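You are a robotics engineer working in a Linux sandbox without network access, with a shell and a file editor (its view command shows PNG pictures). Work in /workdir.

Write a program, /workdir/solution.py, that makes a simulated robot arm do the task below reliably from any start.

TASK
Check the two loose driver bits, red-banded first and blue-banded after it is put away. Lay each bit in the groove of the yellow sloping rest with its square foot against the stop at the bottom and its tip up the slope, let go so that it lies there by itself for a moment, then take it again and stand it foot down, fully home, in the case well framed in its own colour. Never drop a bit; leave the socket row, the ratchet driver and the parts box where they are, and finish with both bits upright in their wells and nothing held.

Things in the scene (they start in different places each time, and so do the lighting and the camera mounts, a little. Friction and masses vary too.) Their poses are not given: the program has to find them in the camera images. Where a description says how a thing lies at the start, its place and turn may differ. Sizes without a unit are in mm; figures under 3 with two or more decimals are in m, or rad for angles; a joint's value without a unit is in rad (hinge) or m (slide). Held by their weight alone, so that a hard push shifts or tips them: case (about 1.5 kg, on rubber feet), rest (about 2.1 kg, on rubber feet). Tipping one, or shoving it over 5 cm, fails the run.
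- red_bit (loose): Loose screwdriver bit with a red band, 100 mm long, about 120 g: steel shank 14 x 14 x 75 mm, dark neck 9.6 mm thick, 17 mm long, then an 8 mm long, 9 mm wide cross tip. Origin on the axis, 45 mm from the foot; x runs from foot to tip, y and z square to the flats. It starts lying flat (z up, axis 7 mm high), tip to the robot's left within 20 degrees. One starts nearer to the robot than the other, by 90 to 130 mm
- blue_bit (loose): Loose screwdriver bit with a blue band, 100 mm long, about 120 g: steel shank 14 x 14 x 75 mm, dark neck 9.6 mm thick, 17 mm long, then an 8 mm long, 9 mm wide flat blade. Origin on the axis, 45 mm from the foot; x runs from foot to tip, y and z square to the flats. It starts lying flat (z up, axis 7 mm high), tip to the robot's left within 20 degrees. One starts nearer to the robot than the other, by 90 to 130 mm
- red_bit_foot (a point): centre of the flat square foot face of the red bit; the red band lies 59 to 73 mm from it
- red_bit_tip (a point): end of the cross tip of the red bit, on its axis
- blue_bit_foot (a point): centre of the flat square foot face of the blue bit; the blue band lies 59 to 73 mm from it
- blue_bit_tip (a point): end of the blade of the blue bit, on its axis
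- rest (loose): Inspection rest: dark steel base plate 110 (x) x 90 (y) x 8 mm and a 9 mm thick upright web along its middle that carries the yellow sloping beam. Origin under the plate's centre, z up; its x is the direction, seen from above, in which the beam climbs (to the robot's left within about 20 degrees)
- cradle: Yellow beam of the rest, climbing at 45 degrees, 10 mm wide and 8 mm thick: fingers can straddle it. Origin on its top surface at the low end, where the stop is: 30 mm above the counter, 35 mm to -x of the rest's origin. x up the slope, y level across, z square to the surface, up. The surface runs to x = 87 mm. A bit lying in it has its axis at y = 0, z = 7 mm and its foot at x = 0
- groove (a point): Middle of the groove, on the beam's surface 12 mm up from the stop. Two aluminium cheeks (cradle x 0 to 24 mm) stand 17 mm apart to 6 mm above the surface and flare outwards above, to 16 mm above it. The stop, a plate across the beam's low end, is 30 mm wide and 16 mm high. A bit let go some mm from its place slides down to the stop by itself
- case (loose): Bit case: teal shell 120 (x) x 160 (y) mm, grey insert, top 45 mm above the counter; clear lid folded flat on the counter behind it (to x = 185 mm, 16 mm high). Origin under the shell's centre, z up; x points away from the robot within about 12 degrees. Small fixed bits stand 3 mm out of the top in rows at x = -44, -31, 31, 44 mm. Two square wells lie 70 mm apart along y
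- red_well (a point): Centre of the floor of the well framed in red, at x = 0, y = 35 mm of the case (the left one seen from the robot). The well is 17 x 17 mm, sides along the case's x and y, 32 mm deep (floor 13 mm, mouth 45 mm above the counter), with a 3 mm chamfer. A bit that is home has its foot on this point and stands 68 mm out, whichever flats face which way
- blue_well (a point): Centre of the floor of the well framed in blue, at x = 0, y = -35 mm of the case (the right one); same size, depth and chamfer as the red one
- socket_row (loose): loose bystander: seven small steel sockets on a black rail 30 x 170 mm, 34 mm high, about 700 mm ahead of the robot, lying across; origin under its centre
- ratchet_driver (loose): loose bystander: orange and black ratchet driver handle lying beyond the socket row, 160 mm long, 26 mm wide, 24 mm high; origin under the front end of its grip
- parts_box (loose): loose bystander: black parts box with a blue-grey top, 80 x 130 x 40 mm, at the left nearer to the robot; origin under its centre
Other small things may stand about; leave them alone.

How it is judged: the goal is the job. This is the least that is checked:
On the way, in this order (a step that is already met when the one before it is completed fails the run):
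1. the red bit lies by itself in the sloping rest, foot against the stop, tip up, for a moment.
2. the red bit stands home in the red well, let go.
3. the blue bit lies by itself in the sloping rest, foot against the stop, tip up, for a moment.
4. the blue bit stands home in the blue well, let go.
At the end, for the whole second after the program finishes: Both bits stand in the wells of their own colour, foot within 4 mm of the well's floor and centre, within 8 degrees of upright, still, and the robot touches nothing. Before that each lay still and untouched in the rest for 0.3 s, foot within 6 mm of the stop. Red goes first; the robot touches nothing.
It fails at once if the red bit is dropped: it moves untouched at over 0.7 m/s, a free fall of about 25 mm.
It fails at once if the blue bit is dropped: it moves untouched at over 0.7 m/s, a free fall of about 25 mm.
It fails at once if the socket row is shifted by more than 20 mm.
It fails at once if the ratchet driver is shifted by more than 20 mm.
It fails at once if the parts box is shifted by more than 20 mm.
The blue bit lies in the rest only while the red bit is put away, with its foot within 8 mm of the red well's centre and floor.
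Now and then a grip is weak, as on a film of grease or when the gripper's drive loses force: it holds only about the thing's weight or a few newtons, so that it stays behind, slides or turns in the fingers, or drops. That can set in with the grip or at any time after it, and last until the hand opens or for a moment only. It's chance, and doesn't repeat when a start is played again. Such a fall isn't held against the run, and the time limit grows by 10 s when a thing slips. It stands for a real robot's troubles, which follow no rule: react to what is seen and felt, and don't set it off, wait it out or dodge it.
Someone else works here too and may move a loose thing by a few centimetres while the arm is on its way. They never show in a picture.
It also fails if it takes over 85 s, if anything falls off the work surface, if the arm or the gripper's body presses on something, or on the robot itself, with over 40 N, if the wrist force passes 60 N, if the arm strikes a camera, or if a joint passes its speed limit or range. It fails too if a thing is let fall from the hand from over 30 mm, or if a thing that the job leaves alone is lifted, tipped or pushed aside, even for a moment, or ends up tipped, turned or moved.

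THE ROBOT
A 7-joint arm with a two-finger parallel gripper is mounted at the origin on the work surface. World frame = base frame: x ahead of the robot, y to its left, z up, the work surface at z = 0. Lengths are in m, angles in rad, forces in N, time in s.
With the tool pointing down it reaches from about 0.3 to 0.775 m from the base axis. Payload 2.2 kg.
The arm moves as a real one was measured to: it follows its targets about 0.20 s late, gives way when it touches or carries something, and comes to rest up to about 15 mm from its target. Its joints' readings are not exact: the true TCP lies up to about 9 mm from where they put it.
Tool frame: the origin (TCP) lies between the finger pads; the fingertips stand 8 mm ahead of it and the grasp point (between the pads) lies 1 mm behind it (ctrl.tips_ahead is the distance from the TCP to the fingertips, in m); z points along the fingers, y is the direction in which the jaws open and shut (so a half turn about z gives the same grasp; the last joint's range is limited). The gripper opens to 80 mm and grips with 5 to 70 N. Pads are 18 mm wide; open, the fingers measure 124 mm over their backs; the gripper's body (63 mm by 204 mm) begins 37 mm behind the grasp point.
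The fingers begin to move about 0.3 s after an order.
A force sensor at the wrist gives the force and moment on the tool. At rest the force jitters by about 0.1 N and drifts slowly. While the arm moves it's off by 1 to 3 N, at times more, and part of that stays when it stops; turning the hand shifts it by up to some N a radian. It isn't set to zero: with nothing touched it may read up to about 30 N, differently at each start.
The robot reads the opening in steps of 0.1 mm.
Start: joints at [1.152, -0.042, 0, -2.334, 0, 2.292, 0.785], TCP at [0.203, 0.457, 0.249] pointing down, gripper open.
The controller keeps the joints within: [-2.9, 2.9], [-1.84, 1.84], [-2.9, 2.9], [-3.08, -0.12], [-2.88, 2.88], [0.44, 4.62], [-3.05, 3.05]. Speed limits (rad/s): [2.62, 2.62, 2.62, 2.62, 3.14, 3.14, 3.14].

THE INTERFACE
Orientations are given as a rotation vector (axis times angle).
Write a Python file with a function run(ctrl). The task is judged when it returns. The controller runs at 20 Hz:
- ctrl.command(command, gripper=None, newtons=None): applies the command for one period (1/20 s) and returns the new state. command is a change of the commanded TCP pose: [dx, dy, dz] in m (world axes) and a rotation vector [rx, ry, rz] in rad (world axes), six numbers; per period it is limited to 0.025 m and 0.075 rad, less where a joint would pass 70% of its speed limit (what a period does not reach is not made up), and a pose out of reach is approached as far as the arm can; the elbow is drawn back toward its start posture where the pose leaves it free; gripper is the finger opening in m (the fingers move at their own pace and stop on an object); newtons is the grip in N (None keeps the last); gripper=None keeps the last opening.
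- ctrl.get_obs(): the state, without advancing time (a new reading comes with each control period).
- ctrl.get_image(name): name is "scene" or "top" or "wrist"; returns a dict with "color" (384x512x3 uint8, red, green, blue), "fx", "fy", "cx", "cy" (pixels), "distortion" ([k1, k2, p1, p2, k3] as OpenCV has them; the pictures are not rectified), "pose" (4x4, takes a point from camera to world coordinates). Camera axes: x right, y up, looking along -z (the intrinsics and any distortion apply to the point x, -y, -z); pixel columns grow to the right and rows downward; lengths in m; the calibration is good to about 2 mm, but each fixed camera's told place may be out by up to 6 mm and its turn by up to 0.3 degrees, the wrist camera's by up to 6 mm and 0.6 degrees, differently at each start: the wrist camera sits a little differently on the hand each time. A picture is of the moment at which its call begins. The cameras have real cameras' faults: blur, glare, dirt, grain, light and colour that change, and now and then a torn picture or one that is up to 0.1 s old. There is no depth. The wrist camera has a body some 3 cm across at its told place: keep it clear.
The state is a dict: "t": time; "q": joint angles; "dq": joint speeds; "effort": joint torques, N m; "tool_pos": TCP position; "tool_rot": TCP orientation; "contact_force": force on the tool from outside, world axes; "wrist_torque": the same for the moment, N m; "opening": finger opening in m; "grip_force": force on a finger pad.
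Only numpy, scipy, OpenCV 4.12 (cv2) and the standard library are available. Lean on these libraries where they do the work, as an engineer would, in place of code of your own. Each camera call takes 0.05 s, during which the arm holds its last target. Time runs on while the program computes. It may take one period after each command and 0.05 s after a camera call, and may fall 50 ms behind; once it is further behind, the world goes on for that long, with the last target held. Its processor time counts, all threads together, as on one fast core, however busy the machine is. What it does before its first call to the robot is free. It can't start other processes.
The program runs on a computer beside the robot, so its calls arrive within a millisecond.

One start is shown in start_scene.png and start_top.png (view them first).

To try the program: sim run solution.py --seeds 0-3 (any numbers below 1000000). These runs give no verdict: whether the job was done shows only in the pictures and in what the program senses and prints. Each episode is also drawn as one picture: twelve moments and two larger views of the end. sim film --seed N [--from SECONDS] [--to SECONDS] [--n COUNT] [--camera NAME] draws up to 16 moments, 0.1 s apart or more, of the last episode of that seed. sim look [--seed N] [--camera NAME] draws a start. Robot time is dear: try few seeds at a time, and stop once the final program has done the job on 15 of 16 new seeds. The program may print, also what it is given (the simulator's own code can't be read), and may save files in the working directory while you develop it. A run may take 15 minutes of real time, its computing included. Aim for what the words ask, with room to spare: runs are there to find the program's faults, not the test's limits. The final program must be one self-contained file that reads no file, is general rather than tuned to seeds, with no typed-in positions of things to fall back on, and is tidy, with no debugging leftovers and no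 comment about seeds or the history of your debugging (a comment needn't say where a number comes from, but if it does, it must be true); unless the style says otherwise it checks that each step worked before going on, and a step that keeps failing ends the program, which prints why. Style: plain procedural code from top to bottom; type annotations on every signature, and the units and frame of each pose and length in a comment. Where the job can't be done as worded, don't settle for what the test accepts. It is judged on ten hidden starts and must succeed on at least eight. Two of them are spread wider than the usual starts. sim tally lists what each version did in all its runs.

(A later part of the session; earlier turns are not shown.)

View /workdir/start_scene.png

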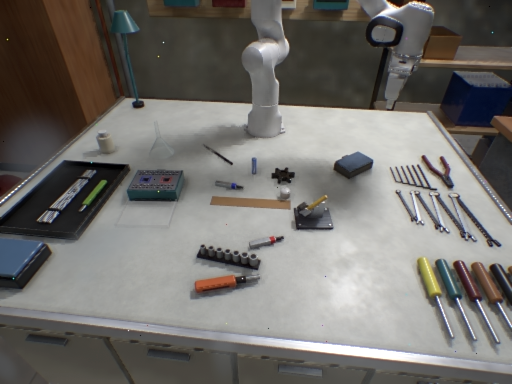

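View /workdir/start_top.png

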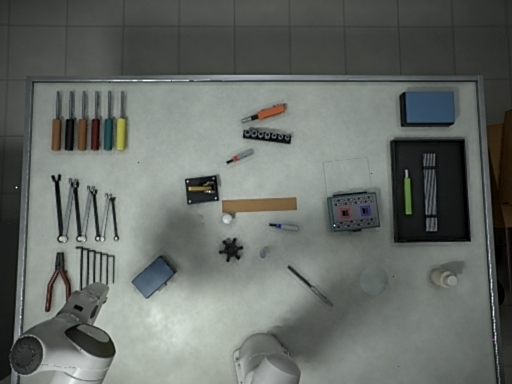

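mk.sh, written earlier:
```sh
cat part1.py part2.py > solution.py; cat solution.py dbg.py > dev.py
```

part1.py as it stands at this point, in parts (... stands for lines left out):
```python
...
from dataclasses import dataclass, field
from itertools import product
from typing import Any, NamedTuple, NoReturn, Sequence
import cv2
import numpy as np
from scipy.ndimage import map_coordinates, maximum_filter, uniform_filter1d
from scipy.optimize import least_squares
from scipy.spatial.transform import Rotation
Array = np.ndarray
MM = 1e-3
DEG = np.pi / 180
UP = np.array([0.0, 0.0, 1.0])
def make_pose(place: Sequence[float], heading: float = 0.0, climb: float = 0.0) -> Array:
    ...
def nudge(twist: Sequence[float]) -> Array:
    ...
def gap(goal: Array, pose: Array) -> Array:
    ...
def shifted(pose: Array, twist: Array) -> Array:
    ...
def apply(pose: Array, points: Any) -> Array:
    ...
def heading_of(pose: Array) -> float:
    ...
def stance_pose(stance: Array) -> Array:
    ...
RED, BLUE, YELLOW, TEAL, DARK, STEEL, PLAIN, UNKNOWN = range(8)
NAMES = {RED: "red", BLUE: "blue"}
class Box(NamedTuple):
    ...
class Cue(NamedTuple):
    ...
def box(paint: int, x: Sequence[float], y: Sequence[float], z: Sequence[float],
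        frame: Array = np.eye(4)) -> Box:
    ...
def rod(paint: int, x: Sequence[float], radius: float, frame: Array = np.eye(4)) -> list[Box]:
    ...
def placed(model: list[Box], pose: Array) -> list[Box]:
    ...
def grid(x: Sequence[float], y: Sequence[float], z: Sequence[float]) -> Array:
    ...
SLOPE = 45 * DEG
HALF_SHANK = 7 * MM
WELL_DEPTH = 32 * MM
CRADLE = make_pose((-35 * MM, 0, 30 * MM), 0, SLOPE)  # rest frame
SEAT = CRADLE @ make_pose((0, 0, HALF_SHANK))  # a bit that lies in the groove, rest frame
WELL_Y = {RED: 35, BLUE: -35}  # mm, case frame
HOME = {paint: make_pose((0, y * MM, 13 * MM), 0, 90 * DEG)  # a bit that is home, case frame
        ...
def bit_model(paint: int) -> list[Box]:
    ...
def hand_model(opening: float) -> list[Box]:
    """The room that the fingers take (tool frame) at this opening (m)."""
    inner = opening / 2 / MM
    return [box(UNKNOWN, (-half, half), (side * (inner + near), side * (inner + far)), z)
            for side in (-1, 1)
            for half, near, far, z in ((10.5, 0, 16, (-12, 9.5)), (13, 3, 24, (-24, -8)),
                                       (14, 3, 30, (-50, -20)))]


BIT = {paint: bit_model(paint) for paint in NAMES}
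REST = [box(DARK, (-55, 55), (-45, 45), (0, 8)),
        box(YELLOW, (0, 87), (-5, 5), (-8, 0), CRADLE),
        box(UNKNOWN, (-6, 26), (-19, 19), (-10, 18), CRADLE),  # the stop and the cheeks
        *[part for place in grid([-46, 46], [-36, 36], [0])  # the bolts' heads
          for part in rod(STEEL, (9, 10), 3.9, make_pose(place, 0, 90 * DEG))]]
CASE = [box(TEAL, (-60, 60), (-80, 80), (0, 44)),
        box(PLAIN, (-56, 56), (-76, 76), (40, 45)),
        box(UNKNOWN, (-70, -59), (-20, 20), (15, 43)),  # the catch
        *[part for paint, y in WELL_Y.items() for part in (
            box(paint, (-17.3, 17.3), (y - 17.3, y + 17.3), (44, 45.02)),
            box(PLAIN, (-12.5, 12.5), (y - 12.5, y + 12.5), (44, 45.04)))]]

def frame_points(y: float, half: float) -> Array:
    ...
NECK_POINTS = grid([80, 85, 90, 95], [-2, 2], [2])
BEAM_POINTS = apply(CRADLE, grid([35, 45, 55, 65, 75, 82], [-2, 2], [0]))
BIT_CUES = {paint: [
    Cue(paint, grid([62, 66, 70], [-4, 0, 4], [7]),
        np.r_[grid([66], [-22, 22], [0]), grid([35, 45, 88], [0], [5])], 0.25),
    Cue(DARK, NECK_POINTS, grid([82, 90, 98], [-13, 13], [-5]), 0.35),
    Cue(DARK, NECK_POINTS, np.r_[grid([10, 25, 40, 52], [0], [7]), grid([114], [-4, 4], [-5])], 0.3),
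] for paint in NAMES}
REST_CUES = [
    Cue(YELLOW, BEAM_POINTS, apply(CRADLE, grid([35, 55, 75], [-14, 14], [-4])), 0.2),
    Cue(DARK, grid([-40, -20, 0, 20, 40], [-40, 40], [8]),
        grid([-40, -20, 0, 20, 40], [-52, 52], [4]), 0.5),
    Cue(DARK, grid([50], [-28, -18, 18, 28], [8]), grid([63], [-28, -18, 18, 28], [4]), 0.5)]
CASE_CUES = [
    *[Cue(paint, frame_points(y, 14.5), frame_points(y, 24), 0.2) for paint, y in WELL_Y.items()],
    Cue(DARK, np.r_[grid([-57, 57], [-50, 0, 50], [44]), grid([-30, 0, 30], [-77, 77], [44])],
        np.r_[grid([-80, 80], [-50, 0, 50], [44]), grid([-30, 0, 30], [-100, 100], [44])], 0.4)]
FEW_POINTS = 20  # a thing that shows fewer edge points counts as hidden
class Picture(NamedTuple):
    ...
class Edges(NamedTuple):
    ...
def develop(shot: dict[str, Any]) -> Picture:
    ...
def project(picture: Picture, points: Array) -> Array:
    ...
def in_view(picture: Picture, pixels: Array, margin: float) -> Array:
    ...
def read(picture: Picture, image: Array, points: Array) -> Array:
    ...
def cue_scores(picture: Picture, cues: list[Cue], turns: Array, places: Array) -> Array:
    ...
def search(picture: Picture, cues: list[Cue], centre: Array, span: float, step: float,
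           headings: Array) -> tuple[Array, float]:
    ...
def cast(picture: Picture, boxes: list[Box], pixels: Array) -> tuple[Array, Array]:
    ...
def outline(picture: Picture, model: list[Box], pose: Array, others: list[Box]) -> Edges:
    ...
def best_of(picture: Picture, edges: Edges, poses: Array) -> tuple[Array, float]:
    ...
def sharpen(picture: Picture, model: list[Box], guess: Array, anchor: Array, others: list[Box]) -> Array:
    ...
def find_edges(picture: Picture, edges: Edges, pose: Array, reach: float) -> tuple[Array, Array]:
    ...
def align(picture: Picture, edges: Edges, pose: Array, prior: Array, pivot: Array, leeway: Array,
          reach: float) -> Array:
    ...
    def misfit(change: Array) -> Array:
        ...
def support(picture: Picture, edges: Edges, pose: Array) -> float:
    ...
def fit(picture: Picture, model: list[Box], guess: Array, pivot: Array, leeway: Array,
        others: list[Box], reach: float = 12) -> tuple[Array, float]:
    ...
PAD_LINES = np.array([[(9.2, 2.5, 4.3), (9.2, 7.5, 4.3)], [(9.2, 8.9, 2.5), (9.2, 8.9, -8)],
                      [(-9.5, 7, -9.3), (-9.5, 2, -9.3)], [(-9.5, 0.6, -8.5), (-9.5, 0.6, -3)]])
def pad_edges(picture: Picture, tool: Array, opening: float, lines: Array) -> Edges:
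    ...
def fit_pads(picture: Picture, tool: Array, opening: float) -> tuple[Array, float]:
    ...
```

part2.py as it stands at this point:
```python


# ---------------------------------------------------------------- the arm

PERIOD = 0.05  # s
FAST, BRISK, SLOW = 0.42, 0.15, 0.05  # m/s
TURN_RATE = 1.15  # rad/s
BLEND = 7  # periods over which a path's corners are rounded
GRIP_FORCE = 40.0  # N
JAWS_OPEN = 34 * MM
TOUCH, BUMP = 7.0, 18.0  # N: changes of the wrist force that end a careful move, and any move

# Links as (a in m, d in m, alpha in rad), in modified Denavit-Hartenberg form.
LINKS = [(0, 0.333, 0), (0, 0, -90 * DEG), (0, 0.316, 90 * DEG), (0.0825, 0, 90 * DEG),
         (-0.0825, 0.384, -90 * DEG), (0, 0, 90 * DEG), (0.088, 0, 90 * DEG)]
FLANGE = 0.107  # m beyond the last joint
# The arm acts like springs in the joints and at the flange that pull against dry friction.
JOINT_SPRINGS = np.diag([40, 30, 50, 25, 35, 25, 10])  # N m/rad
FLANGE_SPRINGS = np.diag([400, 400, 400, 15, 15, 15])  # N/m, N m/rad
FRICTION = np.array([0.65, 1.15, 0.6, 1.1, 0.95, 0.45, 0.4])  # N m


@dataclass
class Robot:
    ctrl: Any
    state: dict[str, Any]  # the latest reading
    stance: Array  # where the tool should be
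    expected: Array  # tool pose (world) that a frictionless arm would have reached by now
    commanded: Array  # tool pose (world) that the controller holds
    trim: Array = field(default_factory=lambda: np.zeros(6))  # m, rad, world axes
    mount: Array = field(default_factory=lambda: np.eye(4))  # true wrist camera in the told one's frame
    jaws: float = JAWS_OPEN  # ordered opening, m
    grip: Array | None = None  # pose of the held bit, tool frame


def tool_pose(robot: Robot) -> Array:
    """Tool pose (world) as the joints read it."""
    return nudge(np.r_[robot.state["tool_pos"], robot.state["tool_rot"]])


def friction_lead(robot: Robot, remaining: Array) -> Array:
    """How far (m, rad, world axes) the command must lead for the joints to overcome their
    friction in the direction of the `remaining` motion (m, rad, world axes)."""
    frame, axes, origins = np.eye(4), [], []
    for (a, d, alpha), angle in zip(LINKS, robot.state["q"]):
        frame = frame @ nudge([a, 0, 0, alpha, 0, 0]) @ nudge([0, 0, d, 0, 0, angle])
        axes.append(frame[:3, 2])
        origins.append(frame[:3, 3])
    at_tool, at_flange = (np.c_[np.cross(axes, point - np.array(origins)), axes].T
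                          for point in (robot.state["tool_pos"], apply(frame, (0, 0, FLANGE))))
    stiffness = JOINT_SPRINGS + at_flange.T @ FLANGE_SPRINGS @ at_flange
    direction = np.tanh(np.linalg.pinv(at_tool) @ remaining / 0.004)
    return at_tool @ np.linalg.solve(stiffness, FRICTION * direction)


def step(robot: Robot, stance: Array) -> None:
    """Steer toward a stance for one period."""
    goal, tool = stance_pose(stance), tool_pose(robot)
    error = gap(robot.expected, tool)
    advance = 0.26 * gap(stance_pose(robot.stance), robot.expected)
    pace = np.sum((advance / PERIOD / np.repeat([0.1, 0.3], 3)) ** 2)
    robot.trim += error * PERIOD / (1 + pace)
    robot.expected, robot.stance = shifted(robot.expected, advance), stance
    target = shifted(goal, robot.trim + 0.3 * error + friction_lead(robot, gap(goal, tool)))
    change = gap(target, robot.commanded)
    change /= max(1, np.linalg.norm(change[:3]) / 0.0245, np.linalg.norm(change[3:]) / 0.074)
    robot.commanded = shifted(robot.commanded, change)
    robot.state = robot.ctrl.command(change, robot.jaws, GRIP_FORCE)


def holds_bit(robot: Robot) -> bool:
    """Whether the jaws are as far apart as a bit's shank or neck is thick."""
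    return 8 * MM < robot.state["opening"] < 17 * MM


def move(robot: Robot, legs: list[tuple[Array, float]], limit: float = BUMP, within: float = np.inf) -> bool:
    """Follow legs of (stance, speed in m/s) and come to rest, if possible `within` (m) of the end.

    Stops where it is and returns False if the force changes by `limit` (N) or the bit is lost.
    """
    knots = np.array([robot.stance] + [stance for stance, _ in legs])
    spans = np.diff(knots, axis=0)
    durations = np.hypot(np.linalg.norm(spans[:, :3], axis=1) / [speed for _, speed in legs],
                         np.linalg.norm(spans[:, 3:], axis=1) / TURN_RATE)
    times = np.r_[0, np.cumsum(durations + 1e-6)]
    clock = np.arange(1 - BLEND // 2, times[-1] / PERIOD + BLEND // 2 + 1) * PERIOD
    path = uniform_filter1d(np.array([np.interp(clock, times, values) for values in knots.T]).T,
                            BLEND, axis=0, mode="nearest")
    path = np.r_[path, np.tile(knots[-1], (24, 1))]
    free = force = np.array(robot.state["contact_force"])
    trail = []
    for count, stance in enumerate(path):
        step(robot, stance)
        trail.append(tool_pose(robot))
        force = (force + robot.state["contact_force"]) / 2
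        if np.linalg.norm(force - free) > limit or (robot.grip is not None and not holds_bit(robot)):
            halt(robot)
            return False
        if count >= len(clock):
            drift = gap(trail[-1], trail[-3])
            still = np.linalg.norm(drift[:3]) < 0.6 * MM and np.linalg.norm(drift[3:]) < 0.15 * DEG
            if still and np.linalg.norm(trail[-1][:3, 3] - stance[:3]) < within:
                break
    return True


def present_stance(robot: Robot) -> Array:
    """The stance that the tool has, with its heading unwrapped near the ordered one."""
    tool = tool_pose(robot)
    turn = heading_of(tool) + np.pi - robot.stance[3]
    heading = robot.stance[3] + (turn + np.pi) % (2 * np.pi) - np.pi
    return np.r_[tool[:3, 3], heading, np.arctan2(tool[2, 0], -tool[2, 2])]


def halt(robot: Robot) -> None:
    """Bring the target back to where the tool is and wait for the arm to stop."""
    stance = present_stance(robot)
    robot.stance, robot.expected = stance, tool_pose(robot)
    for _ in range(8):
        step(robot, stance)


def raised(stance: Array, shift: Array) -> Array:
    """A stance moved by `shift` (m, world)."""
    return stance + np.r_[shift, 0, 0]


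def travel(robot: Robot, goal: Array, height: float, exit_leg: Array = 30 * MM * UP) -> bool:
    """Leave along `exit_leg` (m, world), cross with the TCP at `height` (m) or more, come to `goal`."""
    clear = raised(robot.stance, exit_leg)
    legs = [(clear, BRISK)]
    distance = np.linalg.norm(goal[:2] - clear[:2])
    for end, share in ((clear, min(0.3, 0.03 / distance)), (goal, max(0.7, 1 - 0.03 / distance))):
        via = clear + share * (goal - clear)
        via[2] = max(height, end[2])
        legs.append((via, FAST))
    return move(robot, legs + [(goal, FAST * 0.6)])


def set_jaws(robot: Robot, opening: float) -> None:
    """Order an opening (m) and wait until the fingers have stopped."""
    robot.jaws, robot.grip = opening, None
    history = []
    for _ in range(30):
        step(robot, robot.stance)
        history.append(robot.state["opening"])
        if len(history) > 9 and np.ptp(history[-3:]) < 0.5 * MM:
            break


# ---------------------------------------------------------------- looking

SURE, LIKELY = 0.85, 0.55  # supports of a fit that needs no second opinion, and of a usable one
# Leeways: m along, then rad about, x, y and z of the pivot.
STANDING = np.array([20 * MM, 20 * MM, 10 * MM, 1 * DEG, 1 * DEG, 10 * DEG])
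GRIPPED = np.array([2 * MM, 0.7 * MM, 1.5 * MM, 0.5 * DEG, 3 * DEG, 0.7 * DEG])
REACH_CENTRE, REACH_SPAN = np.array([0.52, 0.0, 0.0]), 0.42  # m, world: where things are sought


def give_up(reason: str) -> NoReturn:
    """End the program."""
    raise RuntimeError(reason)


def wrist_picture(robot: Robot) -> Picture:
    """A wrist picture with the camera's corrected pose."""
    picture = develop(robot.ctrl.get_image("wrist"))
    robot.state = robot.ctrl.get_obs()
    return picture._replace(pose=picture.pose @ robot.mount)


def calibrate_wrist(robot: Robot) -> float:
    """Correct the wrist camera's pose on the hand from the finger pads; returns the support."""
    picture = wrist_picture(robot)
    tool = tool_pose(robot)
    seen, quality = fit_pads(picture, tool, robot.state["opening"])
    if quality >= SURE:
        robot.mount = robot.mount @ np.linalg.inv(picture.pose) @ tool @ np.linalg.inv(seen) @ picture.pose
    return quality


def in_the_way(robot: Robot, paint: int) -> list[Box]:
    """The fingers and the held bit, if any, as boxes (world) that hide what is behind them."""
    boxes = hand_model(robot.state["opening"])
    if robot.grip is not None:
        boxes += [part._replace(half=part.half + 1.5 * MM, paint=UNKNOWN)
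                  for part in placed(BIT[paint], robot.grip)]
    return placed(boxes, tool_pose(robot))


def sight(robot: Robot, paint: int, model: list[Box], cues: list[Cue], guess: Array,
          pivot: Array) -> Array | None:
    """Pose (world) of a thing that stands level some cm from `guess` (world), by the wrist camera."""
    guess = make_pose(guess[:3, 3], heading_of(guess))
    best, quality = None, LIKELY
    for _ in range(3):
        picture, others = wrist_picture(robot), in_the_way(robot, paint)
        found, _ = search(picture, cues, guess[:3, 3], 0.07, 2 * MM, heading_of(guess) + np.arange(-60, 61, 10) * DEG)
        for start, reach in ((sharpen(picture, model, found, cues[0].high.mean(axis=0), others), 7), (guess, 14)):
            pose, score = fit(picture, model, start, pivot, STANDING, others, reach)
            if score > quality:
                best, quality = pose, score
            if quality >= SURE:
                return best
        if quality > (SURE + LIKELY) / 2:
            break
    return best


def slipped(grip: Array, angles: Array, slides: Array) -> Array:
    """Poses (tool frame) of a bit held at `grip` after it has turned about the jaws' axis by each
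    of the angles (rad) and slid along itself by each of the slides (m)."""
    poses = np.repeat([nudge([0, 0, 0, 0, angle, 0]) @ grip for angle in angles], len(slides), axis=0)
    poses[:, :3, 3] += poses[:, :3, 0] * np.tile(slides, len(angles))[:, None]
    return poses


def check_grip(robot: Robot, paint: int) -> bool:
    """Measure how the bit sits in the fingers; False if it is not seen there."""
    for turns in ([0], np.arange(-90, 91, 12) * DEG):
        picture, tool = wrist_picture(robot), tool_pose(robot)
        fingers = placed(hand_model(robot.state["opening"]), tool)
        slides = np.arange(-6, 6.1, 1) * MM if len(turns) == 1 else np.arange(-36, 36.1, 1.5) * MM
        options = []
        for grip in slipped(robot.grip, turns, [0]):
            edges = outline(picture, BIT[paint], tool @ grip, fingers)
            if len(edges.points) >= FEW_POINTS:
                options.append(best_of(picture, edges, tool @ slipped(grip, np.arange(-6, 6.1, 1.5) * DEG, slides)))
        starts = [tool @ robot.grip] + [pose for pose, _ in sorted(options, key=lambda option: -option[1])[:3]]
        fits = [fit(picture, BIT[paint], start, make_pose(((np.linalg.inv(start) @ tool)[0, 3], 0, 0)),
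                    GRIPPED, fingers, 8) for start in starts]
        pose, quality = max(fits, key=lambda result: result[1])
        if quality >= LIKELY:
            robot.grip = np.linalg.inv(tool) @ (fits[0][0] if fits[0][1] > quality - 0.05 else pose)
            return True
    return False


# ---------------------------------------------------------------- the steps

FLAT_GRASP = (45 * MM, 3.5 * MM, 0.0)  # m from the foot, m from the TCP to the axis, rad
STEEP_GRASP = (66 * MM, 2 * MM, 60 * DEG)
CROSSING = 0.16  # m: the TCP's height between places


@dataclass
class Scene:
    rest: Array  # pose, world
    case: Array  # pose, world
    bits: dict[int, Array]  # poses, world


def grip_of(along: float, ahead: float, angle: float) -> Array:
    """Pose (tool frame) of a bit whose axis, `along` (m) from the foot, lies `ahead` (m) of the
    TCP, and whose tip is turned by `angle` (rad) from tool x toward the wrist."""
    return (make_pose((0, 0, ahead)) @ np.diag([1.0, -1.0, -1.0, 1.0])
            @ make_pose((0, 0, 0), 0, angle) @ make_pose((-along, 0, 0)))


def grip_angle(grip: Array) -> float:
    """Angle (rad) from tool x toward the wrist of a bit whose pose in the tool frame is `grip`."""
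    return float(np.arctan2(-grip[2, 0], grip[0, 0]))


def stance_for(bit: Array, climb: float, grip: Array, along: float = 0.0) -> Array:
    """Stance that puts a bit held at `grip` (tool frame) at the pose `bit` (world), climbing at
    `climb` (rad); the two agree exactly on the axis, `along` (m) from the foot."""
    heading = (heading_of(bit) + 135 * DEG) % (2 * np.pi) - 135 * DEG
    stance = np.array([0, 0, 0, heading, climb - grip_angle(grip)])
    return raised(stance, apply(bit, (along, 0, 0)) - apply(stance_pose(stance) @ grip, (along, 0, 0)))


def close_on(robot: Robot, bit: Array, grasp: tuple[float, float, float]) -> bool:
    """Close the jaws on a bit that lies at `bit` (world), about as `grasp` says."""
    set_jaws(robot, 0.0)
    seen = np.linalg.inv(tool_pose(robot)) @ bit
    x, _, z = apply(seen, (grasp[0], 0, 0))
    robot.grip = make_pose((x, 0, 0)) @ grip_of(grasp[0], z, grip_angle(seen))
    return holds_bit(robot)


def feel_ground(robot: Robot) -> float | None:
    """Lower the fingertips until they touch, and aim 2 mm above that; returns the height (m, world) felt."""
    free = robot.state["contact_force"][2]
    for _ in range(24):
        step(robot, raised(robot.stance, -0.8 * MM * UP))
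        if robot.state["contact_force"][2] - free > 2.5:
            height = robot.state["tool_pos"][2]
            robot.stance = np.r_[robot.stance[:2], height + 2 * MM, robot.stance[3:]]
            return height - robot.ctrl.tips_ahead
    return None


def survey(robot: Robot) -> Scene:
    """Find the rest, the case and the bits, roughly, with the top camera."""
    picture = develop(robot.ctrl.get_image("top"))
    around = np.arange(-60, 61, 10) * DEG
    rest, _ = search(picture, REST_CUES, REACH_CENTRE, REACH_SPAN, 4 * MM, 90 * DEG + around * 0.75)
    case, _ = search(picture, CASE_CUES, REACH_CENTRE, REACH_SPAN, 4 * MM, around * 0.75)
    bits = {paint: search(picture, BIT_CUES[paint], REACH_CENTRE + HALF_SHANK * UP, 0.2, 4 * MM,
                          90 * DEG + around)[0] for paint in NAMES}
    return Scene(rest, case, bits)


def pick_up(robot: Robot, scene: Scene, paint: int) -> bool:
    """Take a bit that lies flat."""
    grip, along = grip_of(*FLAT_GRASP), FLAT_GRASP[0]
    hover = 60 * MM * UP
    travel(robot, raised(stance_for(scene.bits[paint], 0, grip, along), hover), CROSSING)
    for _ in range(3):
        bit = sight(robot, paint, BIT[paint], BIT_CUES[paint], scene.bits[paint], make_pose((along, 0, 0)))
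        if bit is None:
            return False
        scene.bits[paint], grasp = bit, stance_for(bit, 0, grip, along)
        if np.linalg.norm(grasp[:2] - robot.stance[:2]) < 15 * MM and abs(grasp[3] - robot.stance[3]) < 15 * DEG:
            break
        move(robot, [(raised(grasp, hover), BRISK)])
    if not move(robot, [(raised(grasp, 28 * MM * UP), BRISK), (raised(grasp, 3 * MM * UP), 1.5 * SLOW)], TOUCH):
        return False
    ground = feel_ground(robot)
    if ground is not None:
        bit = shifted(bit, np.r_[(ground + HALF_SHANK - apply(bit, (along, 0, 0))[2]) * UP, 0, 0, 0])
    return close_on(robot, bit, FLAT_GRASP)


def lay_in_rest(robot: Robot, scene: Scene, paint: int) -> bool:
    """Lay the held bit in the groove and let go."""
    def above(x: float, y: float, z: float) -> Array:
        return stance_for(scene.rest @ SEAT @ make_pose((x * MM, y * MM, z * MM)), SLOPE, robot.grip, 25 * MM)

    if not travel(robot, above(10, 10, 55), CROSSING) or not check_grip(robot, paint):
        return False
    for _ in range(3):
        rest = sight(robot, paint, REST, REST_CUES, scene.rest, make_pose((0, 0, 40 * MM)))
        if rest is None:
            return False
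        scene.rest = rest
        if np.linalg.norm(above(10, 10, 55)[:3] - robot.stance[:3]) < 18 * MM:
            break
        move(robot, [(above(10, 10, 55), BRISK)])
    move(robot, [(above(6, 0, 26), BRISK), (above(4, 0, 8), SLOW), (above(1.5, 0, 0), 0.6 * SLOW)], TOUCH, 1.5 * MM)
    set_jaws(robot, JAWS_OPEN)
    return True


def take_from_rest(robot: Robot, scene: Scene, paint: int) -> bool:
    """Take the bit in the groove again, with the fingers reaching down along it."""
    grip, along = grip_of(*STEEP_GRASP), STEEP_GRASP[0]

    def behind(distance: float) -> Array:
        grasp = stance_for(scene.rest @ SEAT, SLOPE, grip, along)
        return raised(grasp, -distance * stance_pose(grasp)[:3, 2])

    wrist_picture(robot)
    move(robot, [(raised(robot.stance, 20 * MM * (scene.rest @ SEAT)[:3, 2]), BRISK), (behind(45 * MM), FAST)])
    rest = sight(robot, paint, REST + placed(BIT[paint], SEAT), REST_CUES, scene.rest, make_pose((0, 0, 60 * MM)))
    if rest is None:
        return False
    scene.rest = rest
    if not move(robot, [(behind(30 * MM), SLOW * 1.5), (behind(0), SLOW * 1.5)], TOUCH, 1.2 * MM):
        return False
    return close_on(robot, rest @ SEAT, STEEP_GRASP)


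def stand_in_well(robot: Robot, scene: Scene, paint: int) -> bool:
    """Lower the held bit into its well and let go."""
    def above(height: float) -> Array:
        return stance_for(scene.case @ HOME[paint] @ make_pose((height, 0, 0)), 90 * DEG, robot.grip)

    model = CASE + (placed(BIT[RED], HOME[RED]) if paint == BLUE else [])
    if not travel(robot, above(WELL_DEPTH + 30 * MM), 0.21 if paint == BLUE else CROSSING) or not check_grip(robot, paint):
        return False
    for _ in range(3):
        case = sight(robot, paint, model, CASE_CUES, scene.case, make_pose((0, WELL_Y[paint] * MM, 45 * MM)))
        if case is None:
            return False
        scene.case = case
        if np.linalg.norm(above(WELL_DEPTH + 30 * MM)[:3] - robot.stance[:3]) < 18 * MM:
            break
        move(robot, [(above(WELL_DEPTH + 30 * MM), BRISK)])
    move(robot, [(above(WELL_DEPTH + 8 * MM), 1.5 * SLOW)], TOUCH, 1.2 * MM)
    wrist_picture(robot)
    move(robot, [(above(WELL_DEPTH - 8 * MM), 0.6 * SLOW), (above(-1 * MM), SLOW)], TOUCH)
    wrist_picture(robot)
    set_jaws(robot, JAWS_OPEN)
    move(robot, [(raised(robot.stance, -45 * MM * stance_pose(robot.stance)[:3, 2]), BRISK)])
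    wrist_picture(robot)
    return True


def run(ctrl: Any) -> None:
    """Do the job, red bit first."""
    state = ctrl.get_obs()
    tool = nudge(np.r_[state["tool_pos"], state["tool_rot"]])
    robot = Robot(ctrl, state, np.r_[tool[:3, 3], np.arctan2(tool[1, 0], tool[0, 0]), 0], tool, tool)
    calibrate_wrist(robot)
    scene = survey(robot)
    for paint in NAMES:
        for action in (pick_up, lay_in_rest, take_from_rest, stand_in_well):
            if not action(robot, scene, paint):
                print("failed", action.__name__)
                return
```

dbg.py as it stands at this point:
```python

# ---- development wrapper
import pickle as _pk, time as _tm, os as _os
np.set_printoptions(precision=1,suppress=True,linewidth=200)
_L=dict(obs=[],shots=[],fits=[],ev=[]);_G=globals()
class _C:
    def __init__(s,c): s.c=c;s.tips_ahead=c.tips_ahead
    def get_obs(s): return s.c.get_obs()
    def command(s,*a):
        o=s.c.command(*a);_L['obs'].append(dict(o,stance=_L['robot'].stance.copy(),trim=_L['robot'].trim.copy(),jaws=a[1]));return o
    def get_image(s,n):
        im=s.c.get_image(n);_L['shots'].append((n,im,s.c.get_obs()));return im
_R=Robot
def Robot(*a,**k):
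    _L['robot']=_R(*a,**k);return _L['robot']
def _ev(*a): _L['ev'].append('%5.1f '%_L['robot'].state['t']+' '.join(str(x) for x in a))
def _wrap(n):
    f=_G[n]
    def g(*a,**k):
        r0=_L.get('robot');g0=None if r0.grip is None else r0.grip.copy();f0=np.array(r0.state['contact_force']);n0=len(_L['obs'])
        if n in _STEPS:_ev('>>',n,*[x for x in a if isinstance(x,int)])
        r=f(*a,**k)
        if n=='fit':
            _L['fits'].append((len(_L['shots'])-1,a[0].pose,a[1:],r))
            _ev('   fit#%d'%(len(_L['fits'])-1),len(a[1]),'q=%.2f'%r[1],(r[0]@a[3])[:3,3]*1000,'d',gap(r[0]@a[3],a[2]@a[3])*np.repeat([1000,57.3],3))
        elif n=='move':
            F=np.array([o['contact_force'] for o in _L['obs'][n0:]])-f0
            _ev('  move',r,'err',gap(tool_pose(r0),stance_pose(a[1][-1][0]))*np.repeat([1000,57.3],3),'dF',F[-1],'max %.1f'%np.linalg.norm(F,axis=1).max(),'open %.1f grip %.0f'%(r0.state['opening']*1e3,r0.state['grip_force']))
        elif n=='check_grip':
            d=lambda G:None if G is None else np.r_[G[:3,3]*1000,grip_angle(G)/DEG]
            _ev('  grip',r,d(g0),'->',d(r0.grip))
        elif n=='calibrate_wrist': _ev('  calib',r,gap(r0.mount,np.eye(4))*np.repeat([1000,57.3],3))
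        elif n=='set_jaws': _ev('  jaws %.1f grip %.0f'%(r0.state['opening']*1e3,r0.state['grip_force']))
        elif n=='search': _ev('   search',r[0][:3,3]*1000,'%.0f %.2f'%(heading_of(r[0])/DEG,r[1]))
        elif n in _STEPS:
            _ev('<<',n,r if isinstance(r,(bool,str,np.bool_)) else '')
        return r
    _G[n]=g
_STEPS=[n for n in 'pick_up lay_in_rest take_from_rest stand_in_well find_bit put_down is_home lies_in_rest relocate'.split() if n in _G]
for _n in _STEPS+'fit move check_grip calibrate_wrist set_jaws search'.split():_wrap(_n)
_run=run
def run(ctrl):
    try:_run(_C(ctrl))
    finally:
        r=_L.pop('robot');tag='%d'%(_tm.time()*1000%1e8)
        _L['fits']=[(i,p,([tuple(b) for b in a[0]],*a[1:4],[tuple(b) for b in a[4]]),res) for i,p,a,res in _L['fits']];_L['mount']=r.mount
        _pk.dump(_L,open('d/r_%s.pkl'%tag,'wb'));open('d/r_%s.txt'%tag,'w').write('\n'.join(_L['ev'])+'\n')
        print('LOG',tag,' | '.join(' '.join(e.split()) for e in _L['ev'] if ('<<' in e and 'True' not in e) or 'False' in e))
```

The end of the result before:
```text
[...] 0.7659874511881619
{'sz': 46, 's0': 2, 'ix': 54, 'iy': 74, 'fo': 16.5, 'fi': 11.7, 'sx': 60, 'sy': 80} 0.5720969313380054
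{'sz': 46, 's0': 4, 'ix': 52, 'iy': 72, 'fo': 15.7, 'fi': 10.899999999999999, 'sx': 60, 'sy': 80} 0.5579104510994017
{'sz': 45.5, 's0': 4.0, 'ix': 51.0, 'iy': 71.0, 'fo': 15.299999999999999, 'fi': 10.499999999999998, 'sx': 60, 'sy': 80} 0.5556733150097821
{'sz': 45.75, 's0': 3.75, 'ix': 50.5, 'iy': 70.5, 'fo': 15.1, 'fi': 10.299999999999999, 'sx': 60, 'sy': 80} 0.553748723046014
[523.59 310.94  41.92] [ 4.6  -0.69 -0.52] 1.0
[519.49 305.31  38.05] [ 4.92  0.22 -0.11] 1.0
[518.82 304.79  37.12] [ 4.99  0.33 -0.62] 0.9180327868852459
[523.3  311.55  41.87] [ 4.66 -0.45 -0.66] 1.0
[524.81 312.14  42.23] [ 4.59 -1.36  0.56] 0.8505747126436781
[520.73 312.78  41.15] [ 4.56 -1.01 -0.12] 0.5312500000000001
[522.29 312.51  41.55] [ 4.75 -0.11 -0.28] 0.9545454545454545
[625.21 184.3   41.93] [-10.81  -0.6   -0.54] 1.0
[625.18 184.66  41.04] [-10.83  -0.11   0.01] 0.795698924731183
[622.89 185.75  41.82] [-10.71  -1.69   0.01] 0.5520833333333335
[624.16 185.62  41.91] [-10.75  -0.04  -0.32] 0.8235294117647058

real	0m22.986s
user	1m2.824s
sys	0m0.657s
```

```bash
cd /workdir; cat > ba2.py <<'E'
exec(open('ba.py').read().split('def cost')[0])
def rect(p,T,xr,yr,res):
    x,y=np.meshgrid(np.arange(*xr,res),np.arange(*yr,res));Q=np.stack([x,y,x*0],-1)/1000
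    return project(p,apply(T,Q)).astype('f4')
def cross(v,xs):
    g=np.abs(np.gradient(v));i=[k for k in range(1,len(g)-1) if g[k]>=g[k-1] and g[k]>g[k+1] and g[k]>.3*g.max()];return xs[i]
def line(p,ch,T,a,b,w):
    n=int(np.linalg.norm(np.subtract(b,a))*10);Q=np.linspace(a,b,n);Q3=Q[:,None]+np.linspace(-1,1,9)[:,None]*np.array(w)
    u=project(p,apply(T,Q3/1000));v=map_coordinates(p.channels[ch],[u[...,1],u[...,0]],order=3).mean(1)
    return cross(v,Q[:,np.argmax(np.abs(np.subtract(b,a)))])
for p,oth,g in W:
    if sys.argv[1]=='rest':
        M=model(dict(P,L=90.5));T,q=fit(p,M,make_pose(g[:3,3],heading_of(g)),piv,STANDING,oth,8)
        print('cam in rest',(np.linalg.inv(T)@p.pose)[:3,3]*1e3,Rotation.from_matrix(T[:3,:3]).as_euler('ZYX')/DEG)
        print(' beam yellow',line(p,YELLOW,T@CRADLE,(-10,0,0),(130,0,0),(0,2,0)),'dark',line(p,DARK,T@CRADLE,(70,0,0),(95,0,0),(0,2,0)),'w',line(p,YELLOW,T@CRADLE,(60,-12,0),(60,12,0),(5,0,0)))
        print(' bolts x',line(p,DARK,T,(-60,36,10),(62,36,10),(0,1,0)),line(p,DARK,T,(-60,-36,10),(62,-36,10),(0,1,0)),'y',line(p,DARK,T,(46,-50,10),(46,50,10),(1,0,0)))
    else:
        M=model(dict(P,fo=17,fi=12))[1:];T,q=fit(p,M,make_pose(g[:3,3],heading_of(g)),piv,STANDING*[1,1,1,.4,.4,1],oth,8)
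        print('cam',(np.linalg.inv(T)@p.pose)[:3,3]*1e3,T[2,3]*1e3,'x',line(p,TEAL,T,(-85,20,45),(85,20,45),(0,5,0)),'y',line(p,TEAL,T,(0,-100,45),(0,100,45),(5,0,0)),'red',line(p,RED,T,(-25,35,45),(25,35,45),(0,5,0)),line(p,RED,T,(0,10,45),(0,60,45),(5,0,0)),line(p,BLUE,T,(0,-60,45),(0,-10,45),(5,0,0)))
E
python3 ba2.py rest; python3 ba2.py case
```

```text
cam in rest [ 93.46  15.95 246.09] [72.86  0.17 -0.75]
 beam yellow [ 90.17 108.28] dark [89.78] w [-5.07  6.58]
 bolts x [-53.29 -49.99 -42.09  42.28  50.09  57.3 ] [-53.39 -50.09 -41.68  42.38  49.99  57.2 ] y [-47.3  -44.39 -39.09 -31.88  31.88  39.49  44.89]
cam in rest [-12.42  12.73 249.37] [73.22 -0.19  0.57]
 beam yellow [90.67 94.97] dark [90.38] w [-5.17  5.47]
 bolts x [-53.29] [-49.99] y [-44.49 -39.69 -31.18   2.35  31.88  39.79  45.2 ]
cam in rest [ 22.11   7.39 236.94] [72.88  0.06  0.11]
 beam yellow [90.67 97.38] dark [90.18] w [-5.27  5.27]
 bolts x [41.98 50.19 55.09] [-54.5  -49.99 -42.09  42.08  49.79  54.89] y [-47.   -44.29 -39.49 -31.38  31.58  39.59  44.69]
cam in rest [-13.91  11.38 200.12] [105.    -0.4   -0.24]
 beam yellow [93.77] dark [90.48 93.29 93.9 ] w [-5.57  5.97]
 bolts x [-46.79] [-47.29] y [-46.8  -44.39 -39.59 -32.58 -31.48   2.15  31.98  35.79  39.79  44.89]
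cam in rest [110.93  10.2  189.48] [105.12   0.53  -1.27]
 beam yellow [ 87.57 120.39 125.6 ] dark [81.24] w [-5.17  6.18  6.98]
 bolts x [-51.99 -49.69 -41.68  42.08  50.29  58.7 ] [-52.09 -41.89  42.18  49.99  58.7 ] y [-47.3  -44.69 -39.69 -31.78  31.78  39.59  44.79]
cam [-17.6   85.33 263.75] 11.67962502839437 x [-57.48 -53.68  53.88  58.18] y [-76.69 -72.69  74.59  78.89] red [-16.68 -12.58  12.58  16.58] [18.12 22.32 47.58 51.48] [-50.88 -46.27 -21.22 -16.91]
cam [-17.58  10.32 264.76] 5.365997596078052 x [-58.78 -54.78  54.18  57.58] y [-29.06  73.89  77.49] red [-16.98 -12.88  12.58  16.68] [19.52 22.12 47.37 51.28] [-21.92 -18.02]
cam [-13.3  -51.62 265.95] 0.7506479287001377 x [-58.78 -54.88  55.18  58.88] y [-22.66  73.49  76.79] red [-17.08 -12.88  12.98  17.08] [17.41 21.52 47.17 51.28] [-22.53 -18.42]
cam [-17.72  84.8  240.59] 10.362373094136824 x [-57.58 -53.88  53.98  57.48] y [-77.19 -73.39  74.59  78.79] red [-16.78 -12.58  12.58  16.58] [18.12 22.32 47.47 51.48] [-51.28 -46.67 -21.42 -17.11]
cam [ 40.87 -76.82 243.  ] 8.220932674827576 x [-56.78 -53.58  54.78  59.18] y [-79.09 -75.29] red [-12.78  12.47  16.78] [17.31 22.02 47.17 51.88] [-51.68 -47.47 -22.02 -17.72]
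cam [ 83.66  15.1  186.29] 6.776732297497777 x [55.18 59.79 61.99 64.99] y [-76.99 -74.19  74.89  78.09] red [-16.68 -12.47  12.27  16.88] [18.12 21.92 47.98 51.78] [-51.78 -48.08 -47.07 -21.82 -17.52]
cam [-15.46  81.38 183.31] 9.269707103400616 x [-56.98 -53.38  53.88  56.98] y [74.29 78.49] red [-16.68 -12.37  12.58  16.68] [18.02 22.32 47.58 51.58] [-51.38 -46.67 -21.52 -17.01]
cam [-18.9   85.88 240.78] 12.469888125138272 x [-56.98 -52.98  53.48  56.98] y [-74.79 -71.39  74.49  79.09] red [-16.58 -12.58  12.58  16.38] [18.42 22.42 47.68 51.38] [-49.98 -45.47 -20.62 -16.51]
cam [ 40.9  -79.17 245.68] 8.438149556760735 x [-56.48 -53.28  54.78  59.48] y [-78.99 -75.19  73.39] red [-16.98 -12.68  12.58  16.78] [17.52 21.82 47.27 51.48] [-51.68 -47.47 -21.82 -17.72]
cam [ 85.65  13.5  188.59] 7.269569385877937 x [54.98 59.69 65.19] y [-77.19 -73.99  74.09  77.39] red [-16.78 -12.47  12.47  16.58] [18.22 22.12 47.78 51.78] [-51.58 -47.37 -21.52 -17.62]
cam [-13.91  84.08 184.66] 8.623976154807208 x [-57.08 -53.38  54.28  57.68] y [-73.19  74.49  77.39  79.09] red [-16.58 -12.47  12.88  16.88] [18.02 22.02 47.58 51.48] [-51.78 -47.07 -21.72 -17.52]
```

```bash
cd /workdir; cat > ba3.py <<'E'
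exec(open('ba2.py').read().split('for p,oth,g in W')[0])
for p,oth,g in W[:4]:
    M=model(dict(P,L=90.5));T,q=fit(p,M,make_pose(g[:3,3],heading_of(g)),piv,STANDING,oth,8)
    print(line(p,YELLOW,T@CRADLE,(-12,0,0),(15,0,0),(0,2,0)),line(p,DARK,T@CRADLE,(15,10,6),(35,10,6),(0,.5,0)))
E
python3 ba3.py rest
```

```text
[-1.56] [19.12 29.77]
[-11.8  -10.39  -3.57  -1.86  -0.06   3.76   8.58  11.59  13.7 ] [24.35 26.16]
[-2.67  0.25  6.57 11.79] [23.64 26.96]
[-7.78 -4.37 -3.07 -0.56  1.75  3.26  4.86  5.97  8.07 10.08 10.99 12.49 14.2 ] [17.91 24.35 26.06]
```

```bash
cd /workdir; python3 - <<'E'
s=open('part1.py').read()
s=s.replace("box(YELLOW, (0, 87)","box(YELLOW, (0, 90.5)").replace("(-80, 80), (0, 44))","(-80, 80), (1, 41))").replace("(-56, 56), (-76, 76), (40, 45)","(-55, 55), (-75, 75), (41, 45)")
s=s.replace("(-17.3, 17.3), (y - 17.3, y + 17.3)","(-17, 17), (y - 17, y + 17)").replace("(-12.5, 12.5), (y - 12.5, y + 12.5)","(-12.8, 12.8), (y - 12.8, y + 12.8)")
open('part1.py','w').write(s)
s=open('part2.py').read()
a=s.index("def feel_ground(");b=s.index("def survey(");s=s[:a]+s[b:]
s=s.replace('''def set_jaws(''','''def feel(robot: Robot, direction: Array, distance: float, speed: float, force: float) -> bool:
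    """Creep along `direction` (world) at `speed` (m/s), yielding to sideways pushes, until
    something resists with `force` (N). False if nothing does within `distance` (m)."""
    free, start = np.array(robot.state["contact_force"]), robot.state["tool_pos"]
    for _ in range(int((distance + 15 * MM) / speed / PERIOD)):
        push = robot.state["contact_force"] - free
        touched = -push @ direction > force
        if touched or (robot.state["tool_pos"] - start) @ direction > distance:
            break
        aside = push - (push @ direction) * direction
        give = aside * np.clip(1 - 1.5 / (np.linalg.norm(aside) + 1e-6), 0, 0.5) * 0.2 * MM
        step(robot, raised(robot.stance, direction * speed * PERIOD + give))
    lead = (robot.stance[:3] - robot.state["tool_pos"]) @ direction
    robot.stance = raised(robot.stance, -lead * direction)
    robot.expected = stance_pose(robot.stance)
    return bool(touched)


def set_jaws(''')
s=s.replace('''    ground = feel_ground(robot)
    if ground is not None:
        bit = shifted(bit, np.r_[(ground + HALF_SHANK - apply(bit, (along, 0, 0))[2]) * UP, 0, 0, 0])
''','''    if feel(robot, -UP, 12 * MM, 0.018, 2.5):
        axis = robot.state["tool_pos"][2] - robot.ctrl.tips_ahead + HALF_SHANK
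        bit = shifted(bit, np.r_[(axis - apply(bit, (along, 0, 0))[2]) * UP, 0, 0, 0])
        robot.stance = raised(robot.stance, 2 * MM * UP)
''')
s=s.replace("above(10, 10, 55)","above(10, 28, 52)")
s=s.replace('''    move(robot, [(above(6, 0, 26), BRISK), (above(4, 0, 8), SLOW), (above(1.5, 0, 0), 0.6 * SLOW)], TOUCH, 1.5 * MM)
''','''    move(robot, [(above(10, 0, 30), BRISK), (above(9, 0, 18), SLOW)], TOUCH, 2 * MM)
    uphill, _, normal = (scene.rest @ SEAT)[:3, :3].T
    feel(robot, -normal, 26 * MM, 0.025, 4.0)
    robot.stance = raised(robot.stance, 1 * MM * normal)
    move(robot, [(robot.stance, SLOW)])
    feel(robot, -uphill, 16 * MM, 0.025, 3.0)
''')
s=s.replace('''    move(robot, [(above(WELL_DEPTH - 8 * MM), 0.6 * SLOW), (above(-1 * MM), SLOW)], TOUCH)
''','''    feel(robot, -UP, WELL_DEPTH + 14 * MM, 0.03, 7.0)
''')
s=s.replace('''        fits = [fit(picture, BIT[paint], start, make_pose(((np.linalg.inv(start) @ tool)[0, 3], 0, 0)),
                    GRIPPED, fingers, 8) for start in starts]''','''        fits = [fit(picture, BIT[paint], start, make_pose(((np.linalg.inv(start) @ tool)[0, 3], 0, 0)),
                    SLIPPED if index else GRIPPED, fingers, 8) for index, start in enumerate(starts)]''')
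s=s.replace("GRIPPED = np.array([2 * MM, 0.7 * MM, 1.5 * MM, 0.5 * DEG, 3 * DEG, 0.7 * DEG])","GRIPPED = np.array([1 * MM, 0.5 * MM, 0.6 * MM, 0.3 * DEG, 0.5 * DEG, 0.5 * DEG])\nSLIPPED = np.array([3 * MM, 0.5 * MM, 1.5 * MM, 0.3 * DEG, 3 * DEG, 0.5 * DEG])")
open('part2.py','w').write(s)
s=open('dbg.py').read()
s=s.replace("        elif n=='check_grip':","""        elif n=='feel':
            F=np.array([o['contact_force'] for o in _L['obs'][n0:]]+[r0.state['contact_force']])-f0;P=r0.state['tool_pos']-_L['obs'][n0-1]['tool_pos']
            _ev('  feel',r,'went %.1f of %.1f'%(P@a[1]*1e3,a[2]*1e3),'aside',(P-(P@a[1])*a[1])*1e3,'dF',F[-1],'max %.1f'%np.linalg.norm(F,axis=1).max(),'z %.1f'%(r0.state['tool_pos'][2]*1e3))
        elif n=='check_grip':""").replace("'fit move check_grip","'fit move feel check_grip")
open('dbg.py','w').write(s)
E
sh mk.sh;sim run dev.py --seeds 1; cat $(ls -t d/r_*.txt|head -1)
```

```text
seed 1: ran (56.78 s, 2.48 s of it while the program computed)
  peaks (forces smoothed over 0.04 s; joint_speed as a share of its limit): {'wrist_N': 12.25, 'joint_speed': 0.41}
  printed:
    failed g
    LOG 18846539 55.2 grip False [-32.9 0. 58.4 59.5] -> [-32.9 0. 58.4 59.5] | 55.2 << stand_in_well False
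seed 1 drawn, picture: /workdir/pics/film_9_1.png
1 run
  0.1   calib 1.0 [ 4.1 -2.3 -1.1  0.   0.   0.1]
  0.1    search [593.1 274.4   0. ] 106 0.66
  0.1    search [ 514.1 -338.8    0. ] -1 0.50
  0.1    search [ 627.5 -162.5    7. ] 61 0.72
  0.1    search [498.2  19.1   7. ] 65 0.69
  0.1 >> pick_up 0
  4.1   move True err [ 0.1  3.1 -1.9  0.8  0.1 -0.1] dF [ 0.4  0.8 -0.8] max 4.7 open 34.0 grip 0
  4.2    search [ 640.7 -179.1    7. ] 60 0.79
  4.2    fit#0 9 q=0.89 [ 671.1 -141.7    9.2] d [ 1.3 -3.2 -6.5 -0.3 -0.4  0.7]
  5.5   move True err [ 0.7  2.2 -0.3  0.1 -0.2  0. ] dF [0.1 0.7 0. ] max 1.5 open 34.0 grip 0
  5.5    search [ 639.2 -175.7    9.4] 58 0.81
  5.5    fit#1 9 q=0.93 [ 671.1 -139.6   12.4] d [ 2.8  0.1  1.2 -0.6 -0.2  3.3]
  6.8   move True err [-0.1  0.4 -0.3 -0.1  0.2  0.2] dF [-0.3 -0.1 -0.6] max 1.9 open 34.0 grip 0
  7.6   feel True went 5.0 of 12.0 aside [ 0.7 -0.1  0. ] dF [-2.3  0.4  4.5] max 5.1 z 13.6
  8.2   jaws 13.6 grip 40
  8.2 << pick_up True
  8.2 >> lay_in_rest 0
 11.0   move True err [ 1.9 -2.7  0.8 -0.3 -0.3 -0.1] dF [ 0.1  0.  -1.8] max 4.5 open 13.6 grip 40
 11.0    fit#2 9 q=0.64 [578.1 229.2 111.9] d [ 0.2  0.9  0.5 -0.   0.3 -0.3]
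 11.0    fit#3 9 q=0.62 [578.3 228.  111.3] d [ 0.5 -0.4 -0.2 -1.3 -0.3 -0.1]
 11.0   grip True [-45.3   0.    1.8  -0.6] -> [-44.3   0.2   2.   -0.5]
 11.2    search [606.2 266.1   0. ] 110 0.64
 11.2    fit#4 19 q=0.95 [607.  260.4  36.9] d [-2.3 -7.6  6.2  0.3  0.1 -4.8]
 12.2   move True err [-0.7  2.1 -0.2  0.1  0.  -0.1] dF [-0.3  0.5  0.2] max 1.3 open 13.6 grip 40
 12.3    search [606.  263.6  -3.1] 109 0.67
 12.3    fit#5 19 q=0.92 [606.9 261.3  35.5] d [-0.  -2.   0.5  0.3 -0.1 -0.6]
 13.4   move True err [-0.5  0.2 -1.9  0.1  0.2 -0. ] dF [ 0.  -0.2  0.2] max 2.3 open 13.6 grip 40
 14.2   feel True went 13.7 of 26.0 aside [-0.4  0.5  0.6] dF [-0.3 -2.5  4.8] max 5.4 z 71.4
 14.6   move True err [-0.1 -0.  -0.7 -0.1 -0.  -0.1] dF [ 0.3  2.3 -4.6] max 5.1 open 13.6 grip 40
 15.0   feel True went 2.7 of 16.0 aside [ 0.6 -0.4  0.5] dF [-0.8  3.8  4.5] max 5.9 z 70.2
 15.7   jaws 33.9 grip 0
 15.7 << lay_in_rest True
 15.7 >> take_from_rest 0
 17.7   move True err [ 1.2 -1.9  0.3  0.2  0.1 -0.4] dF [0.1 1.1 0.6] max 2.6 open 34.0 grip 0
 17.8    search [611.3 270.3  -4.5] 104 0.72
 17.8    fit#6 28 q=0.08 [615.3 261.9  45.5] d [-0.8  0.2  0.4 -0.9 -0.  -0.3]
 17.8    fit#7 28 q=0.73 [609.6 266.4  63.8] d [ 2.6  4.9  8.4 -0.2 -0.8 -0.3]
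 19.2   move True err [ 0.1 -0.8 -0.2 -0.   0.1  0. ] dF [-0.1 -0.5 -0.6] max 1.5 open 34.0 grip 0
 19.9   jaws 13.8 grip 40
 19.9 << take_from_rest True
 19.9 >> stand_in_well 0
 23.9   move True err [ 1.3  1.7 -0.5  0.1 -0.   0.3] dF [-1.6 -0.7 -2.6] max 5.4 open 13.8 grip 40
 24.0    fit#8 9 q=0.53 [ 515.3 -303.   141.7] d [-0.  -0.1  0.1 -0.  -0.1 -0. ]
 24.0    fit#9 9 q=0.50 [ 515.6 -302.4  140.5] d [ 0.2  0.4 -1.1 -0.3 -0.6 -0. ]
 24.1    fit#10 9 q=0.61 [ 514.5 -303.7  141.8] d [-0.2  0.3  0.2 -0.3 -0.2 -0. ]
 24.1    fit#11 9 q=0.51 [ 515.2 -303.5  140. ] d [ 0.4  0.4 -1.5 -0.2 -1.3 -0. ]
 24.1    fit#12 9 q=0.54 [ 515.  -303.6  140.7] d [ 0.2  0.3 -0.8 -0.2 -1.5 -0. ]
 24.1    fit#13 9 q=0.13 [ 514.6 -304.   142.4] d [ 0.1 -0.1  0.1 -0.   0.8 -0. ]
 24.1   grip True [-32.7   0.   58.6  59.6] -> [-32.7   0.1  58.3  59.8]
 24.4    search [ 519.7 -356.6    0. ] -3 0.68
 24.4    fit#14 7 q=0.98 [ 521.8 -320.2   51.5] d [ 0.6 -0.9 -3.4 -0.9  0.4 -0.1]
 26.1   move True err [ 0.6  1.6  0.6  0.1 -0.   0.2] dF [ 0.7  0.5 -0.6] max 1.9 open 13.8 grip 40
 26.2    search [ 521.5 -355.6    7.1] -4 0.70
 26.2    fit#15 7 q=0.99 [ 522.4 -320.3   52. ] d [-0.6  0.2 -2.  -0.8  0.2  1. ]
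 27.5   move True err [ 0.   0.4 -1.1  0.   0.   0.1] dF [ 0.1 -0.   0.2] max 1.3 open 13.8 grip 40
 29.5   feel True went 43.9 of 46.0 aside [ 1.2 -0.9  0. ] dF [-2.6  2.1  7.8] max 8.5 z 81.8
 30.2   jaws 33.9 grip 0
 32.1   move True err [ 1.1 -0.2  0.9 -0.   0.   0.1] dF [ 0.4 -0.5  0.4] max 2.9 open 34.0 grip 0
 32.1 << stand_in_well True
 32.1 >> pick_up 1
 35.6   move True err [-0.3 -1.8 -0.8  0.1  0.2 -0.1] dF [ 2.  -0.3  0.9] max 4.5 open 34.0 grip 0
 35.6    search [503.3  13.    7. ] 56 0.77
 35.6    fit#16 8 q=0.84 [531.3  51.2  10.4] d [-0.1  0.6  1.6 -0.3 -0.2  0.6]
 35.6    fit#17 8 q=0.07 [517.5  58.3   7.2] d [ 0.1 -1.6  0.2  0.  -0.  -1.5]
 37.5   move True err [-0.3  0.6 -0.9  0.1  0.1 -0.1] dF [ 0.3  1.2 -0.3] max 2.4 open 34.0 grip 0
 37.5    search [503.3  14.9  10.6] 55 0.78
 37.5    fit#18 8 q=0.80 [531.3  51.3  11.1] d [ 0.3  1.   2.4 -0.1 -0.2 -0.4]
 37.5    fit#19 8 q=0.80 [531.3  51.3  11.2] d [ 0.   0.2  0.6 -0.1 -0.2 -0.1]
 38.8   move True err [ 0.  -0.3 -0.6  0.   0.2  0.1] dF [ 0.1 -0.4  0.5] max 1.9 open 34.0 grip 0
 39.4   feel True went 4.7 of 12.0 aside [-0.4  0.3  0. ] dF [-5.5 -0.2  5.5] max 7.8 z 12.3
 40.1   jaws 13.6 grip 40
 40.1 << pick_up True
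 40.1 >> lay_in_rest 1
 42.5   move True err [ 1.2 -1.5  1.3 -0.1 -0.4  0.1] dF [ 0.9  0.2 -2.5] max 6.2 open 13.8 grip 24
 42.6    fit#20 8 q=0.73 [592.7 222.  116. ] d [ 0.2  0.4  0.2  0.1  0.4 -0.2]
 42.6    fit#21 8 q=0.70 [592.8 221.3 115.1] d [ 0.3 -0.4 -0.9 -1.5 -0.4  0.1]
 42.6   grip True [-45.5   0.    2.6  -0. ] -> [-45.1  -0.    2.9   0.2]
 42.7    search [606.2 262.9   3.9] 110 0.68
 42.7    fit#22 19 q=0.93 [607.2 261.4  34.7] d [-1.7 -4.8  4.   0.5 -0.1 -3.3]
 44.0   move True err [ 0.2  0.8  0.4  0.3  0.  -0.1] dF [ 0.2 -0.4  0.4] max 1.4 open 13.8 grip 24
 45.1   feel True went 16.1 of 26.0 aside [-0.5 -0.7 -0.6] dF [-1.  -4.4  4.7] max 6.5 z 70.8
 45.5   move True err [-0.2  0.5 -0.6 -0.  -0.1 -0.1] dF [ 1.4  4.1 -4.7] max 6.6 open 13.8 grip 40
 45.9   feel True went 1.6 of 16.0 aside [ 0.5 -0.1  0.2] dF [-1.5  2.2  2.4] max 3.6 z 70.0
 46.6   jaws 33.9 grip 0
 46.6 << lay_in_rest True
 46.6 >> take_from_rest 1
 48.5   move True err [ 1.1 -1.9  0.2  0.2  0.1 -0.3] dF [0.5 0.9 1.3] max 3.2 open 34.0 grip 0
 48.6    search [611.4 269.9  -5.3] 104 0.72
 48.6    fit#23 27 q=0.08 [614.8 261.8  46. ] d [-1.3  0.5  1.7 -0.7 -0.2  0.3]
 48.6    fit#24 27 q=0.82 [609.7 266.3  63.7] d [ 2.4  4.6  9.  -0.3 -0.6 -0.2]
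 50.0   move True err [-0.  -0.7 -0.4 -0.   0.2  0. ] dF [-0.1 -0.3  0.5] max 1.1 open 34.0 grip 0
 50.6   jaws 13.8 grip 40
 50.6 << take_from_rest True
 50.6 >> stand_in_well 1
 55.0   move True err [ 0.6 -0.8  1.7 -0.2  0.  -0. ] dF [-1.3 -0.5 -2.4] max 6.2 open 13.6 grip 39
 55.1    fit#25 8 q=0.23 [ 519.6 -389.   152. ] d [-1.   0.5  0.4 -0.2 -0.1 -0. ]
 55.1    fit#26 8 q=0.24 [ 521.  -389.   150.5] d [ 0.4  0.5 -1.1 -0.2 -1.1 -0. ]
 55.2    fit#27 8 q=0.25 [ 521.2 -386.8  151.2] d [-0.6 -0.1  0.3  0.  -0.  -0. ]
 55.2    fit#28 8 q=0.26 [ 521.8 -386.3  150.3] d [ 0.1  0.4 -0.5 -0.3 -0.1  0. ]
 55.2    fit#29 8 q=0.25 [ 521.9 -386.8  150.8] d [ 0.2 -0.1 -0.1  0.1 -0.  -0. ]
 55.2    fit#30 8 q=0.15 [ 520.3 -386.6  152.1] d [-0.2  0.   0.1  0.   0.1 -0. ]
 55.2   grip False [-32.9   0.   58.4  59.5] -> [-32.9   0.   58.4  59.5]
 55.2 << stand_in_well False
```

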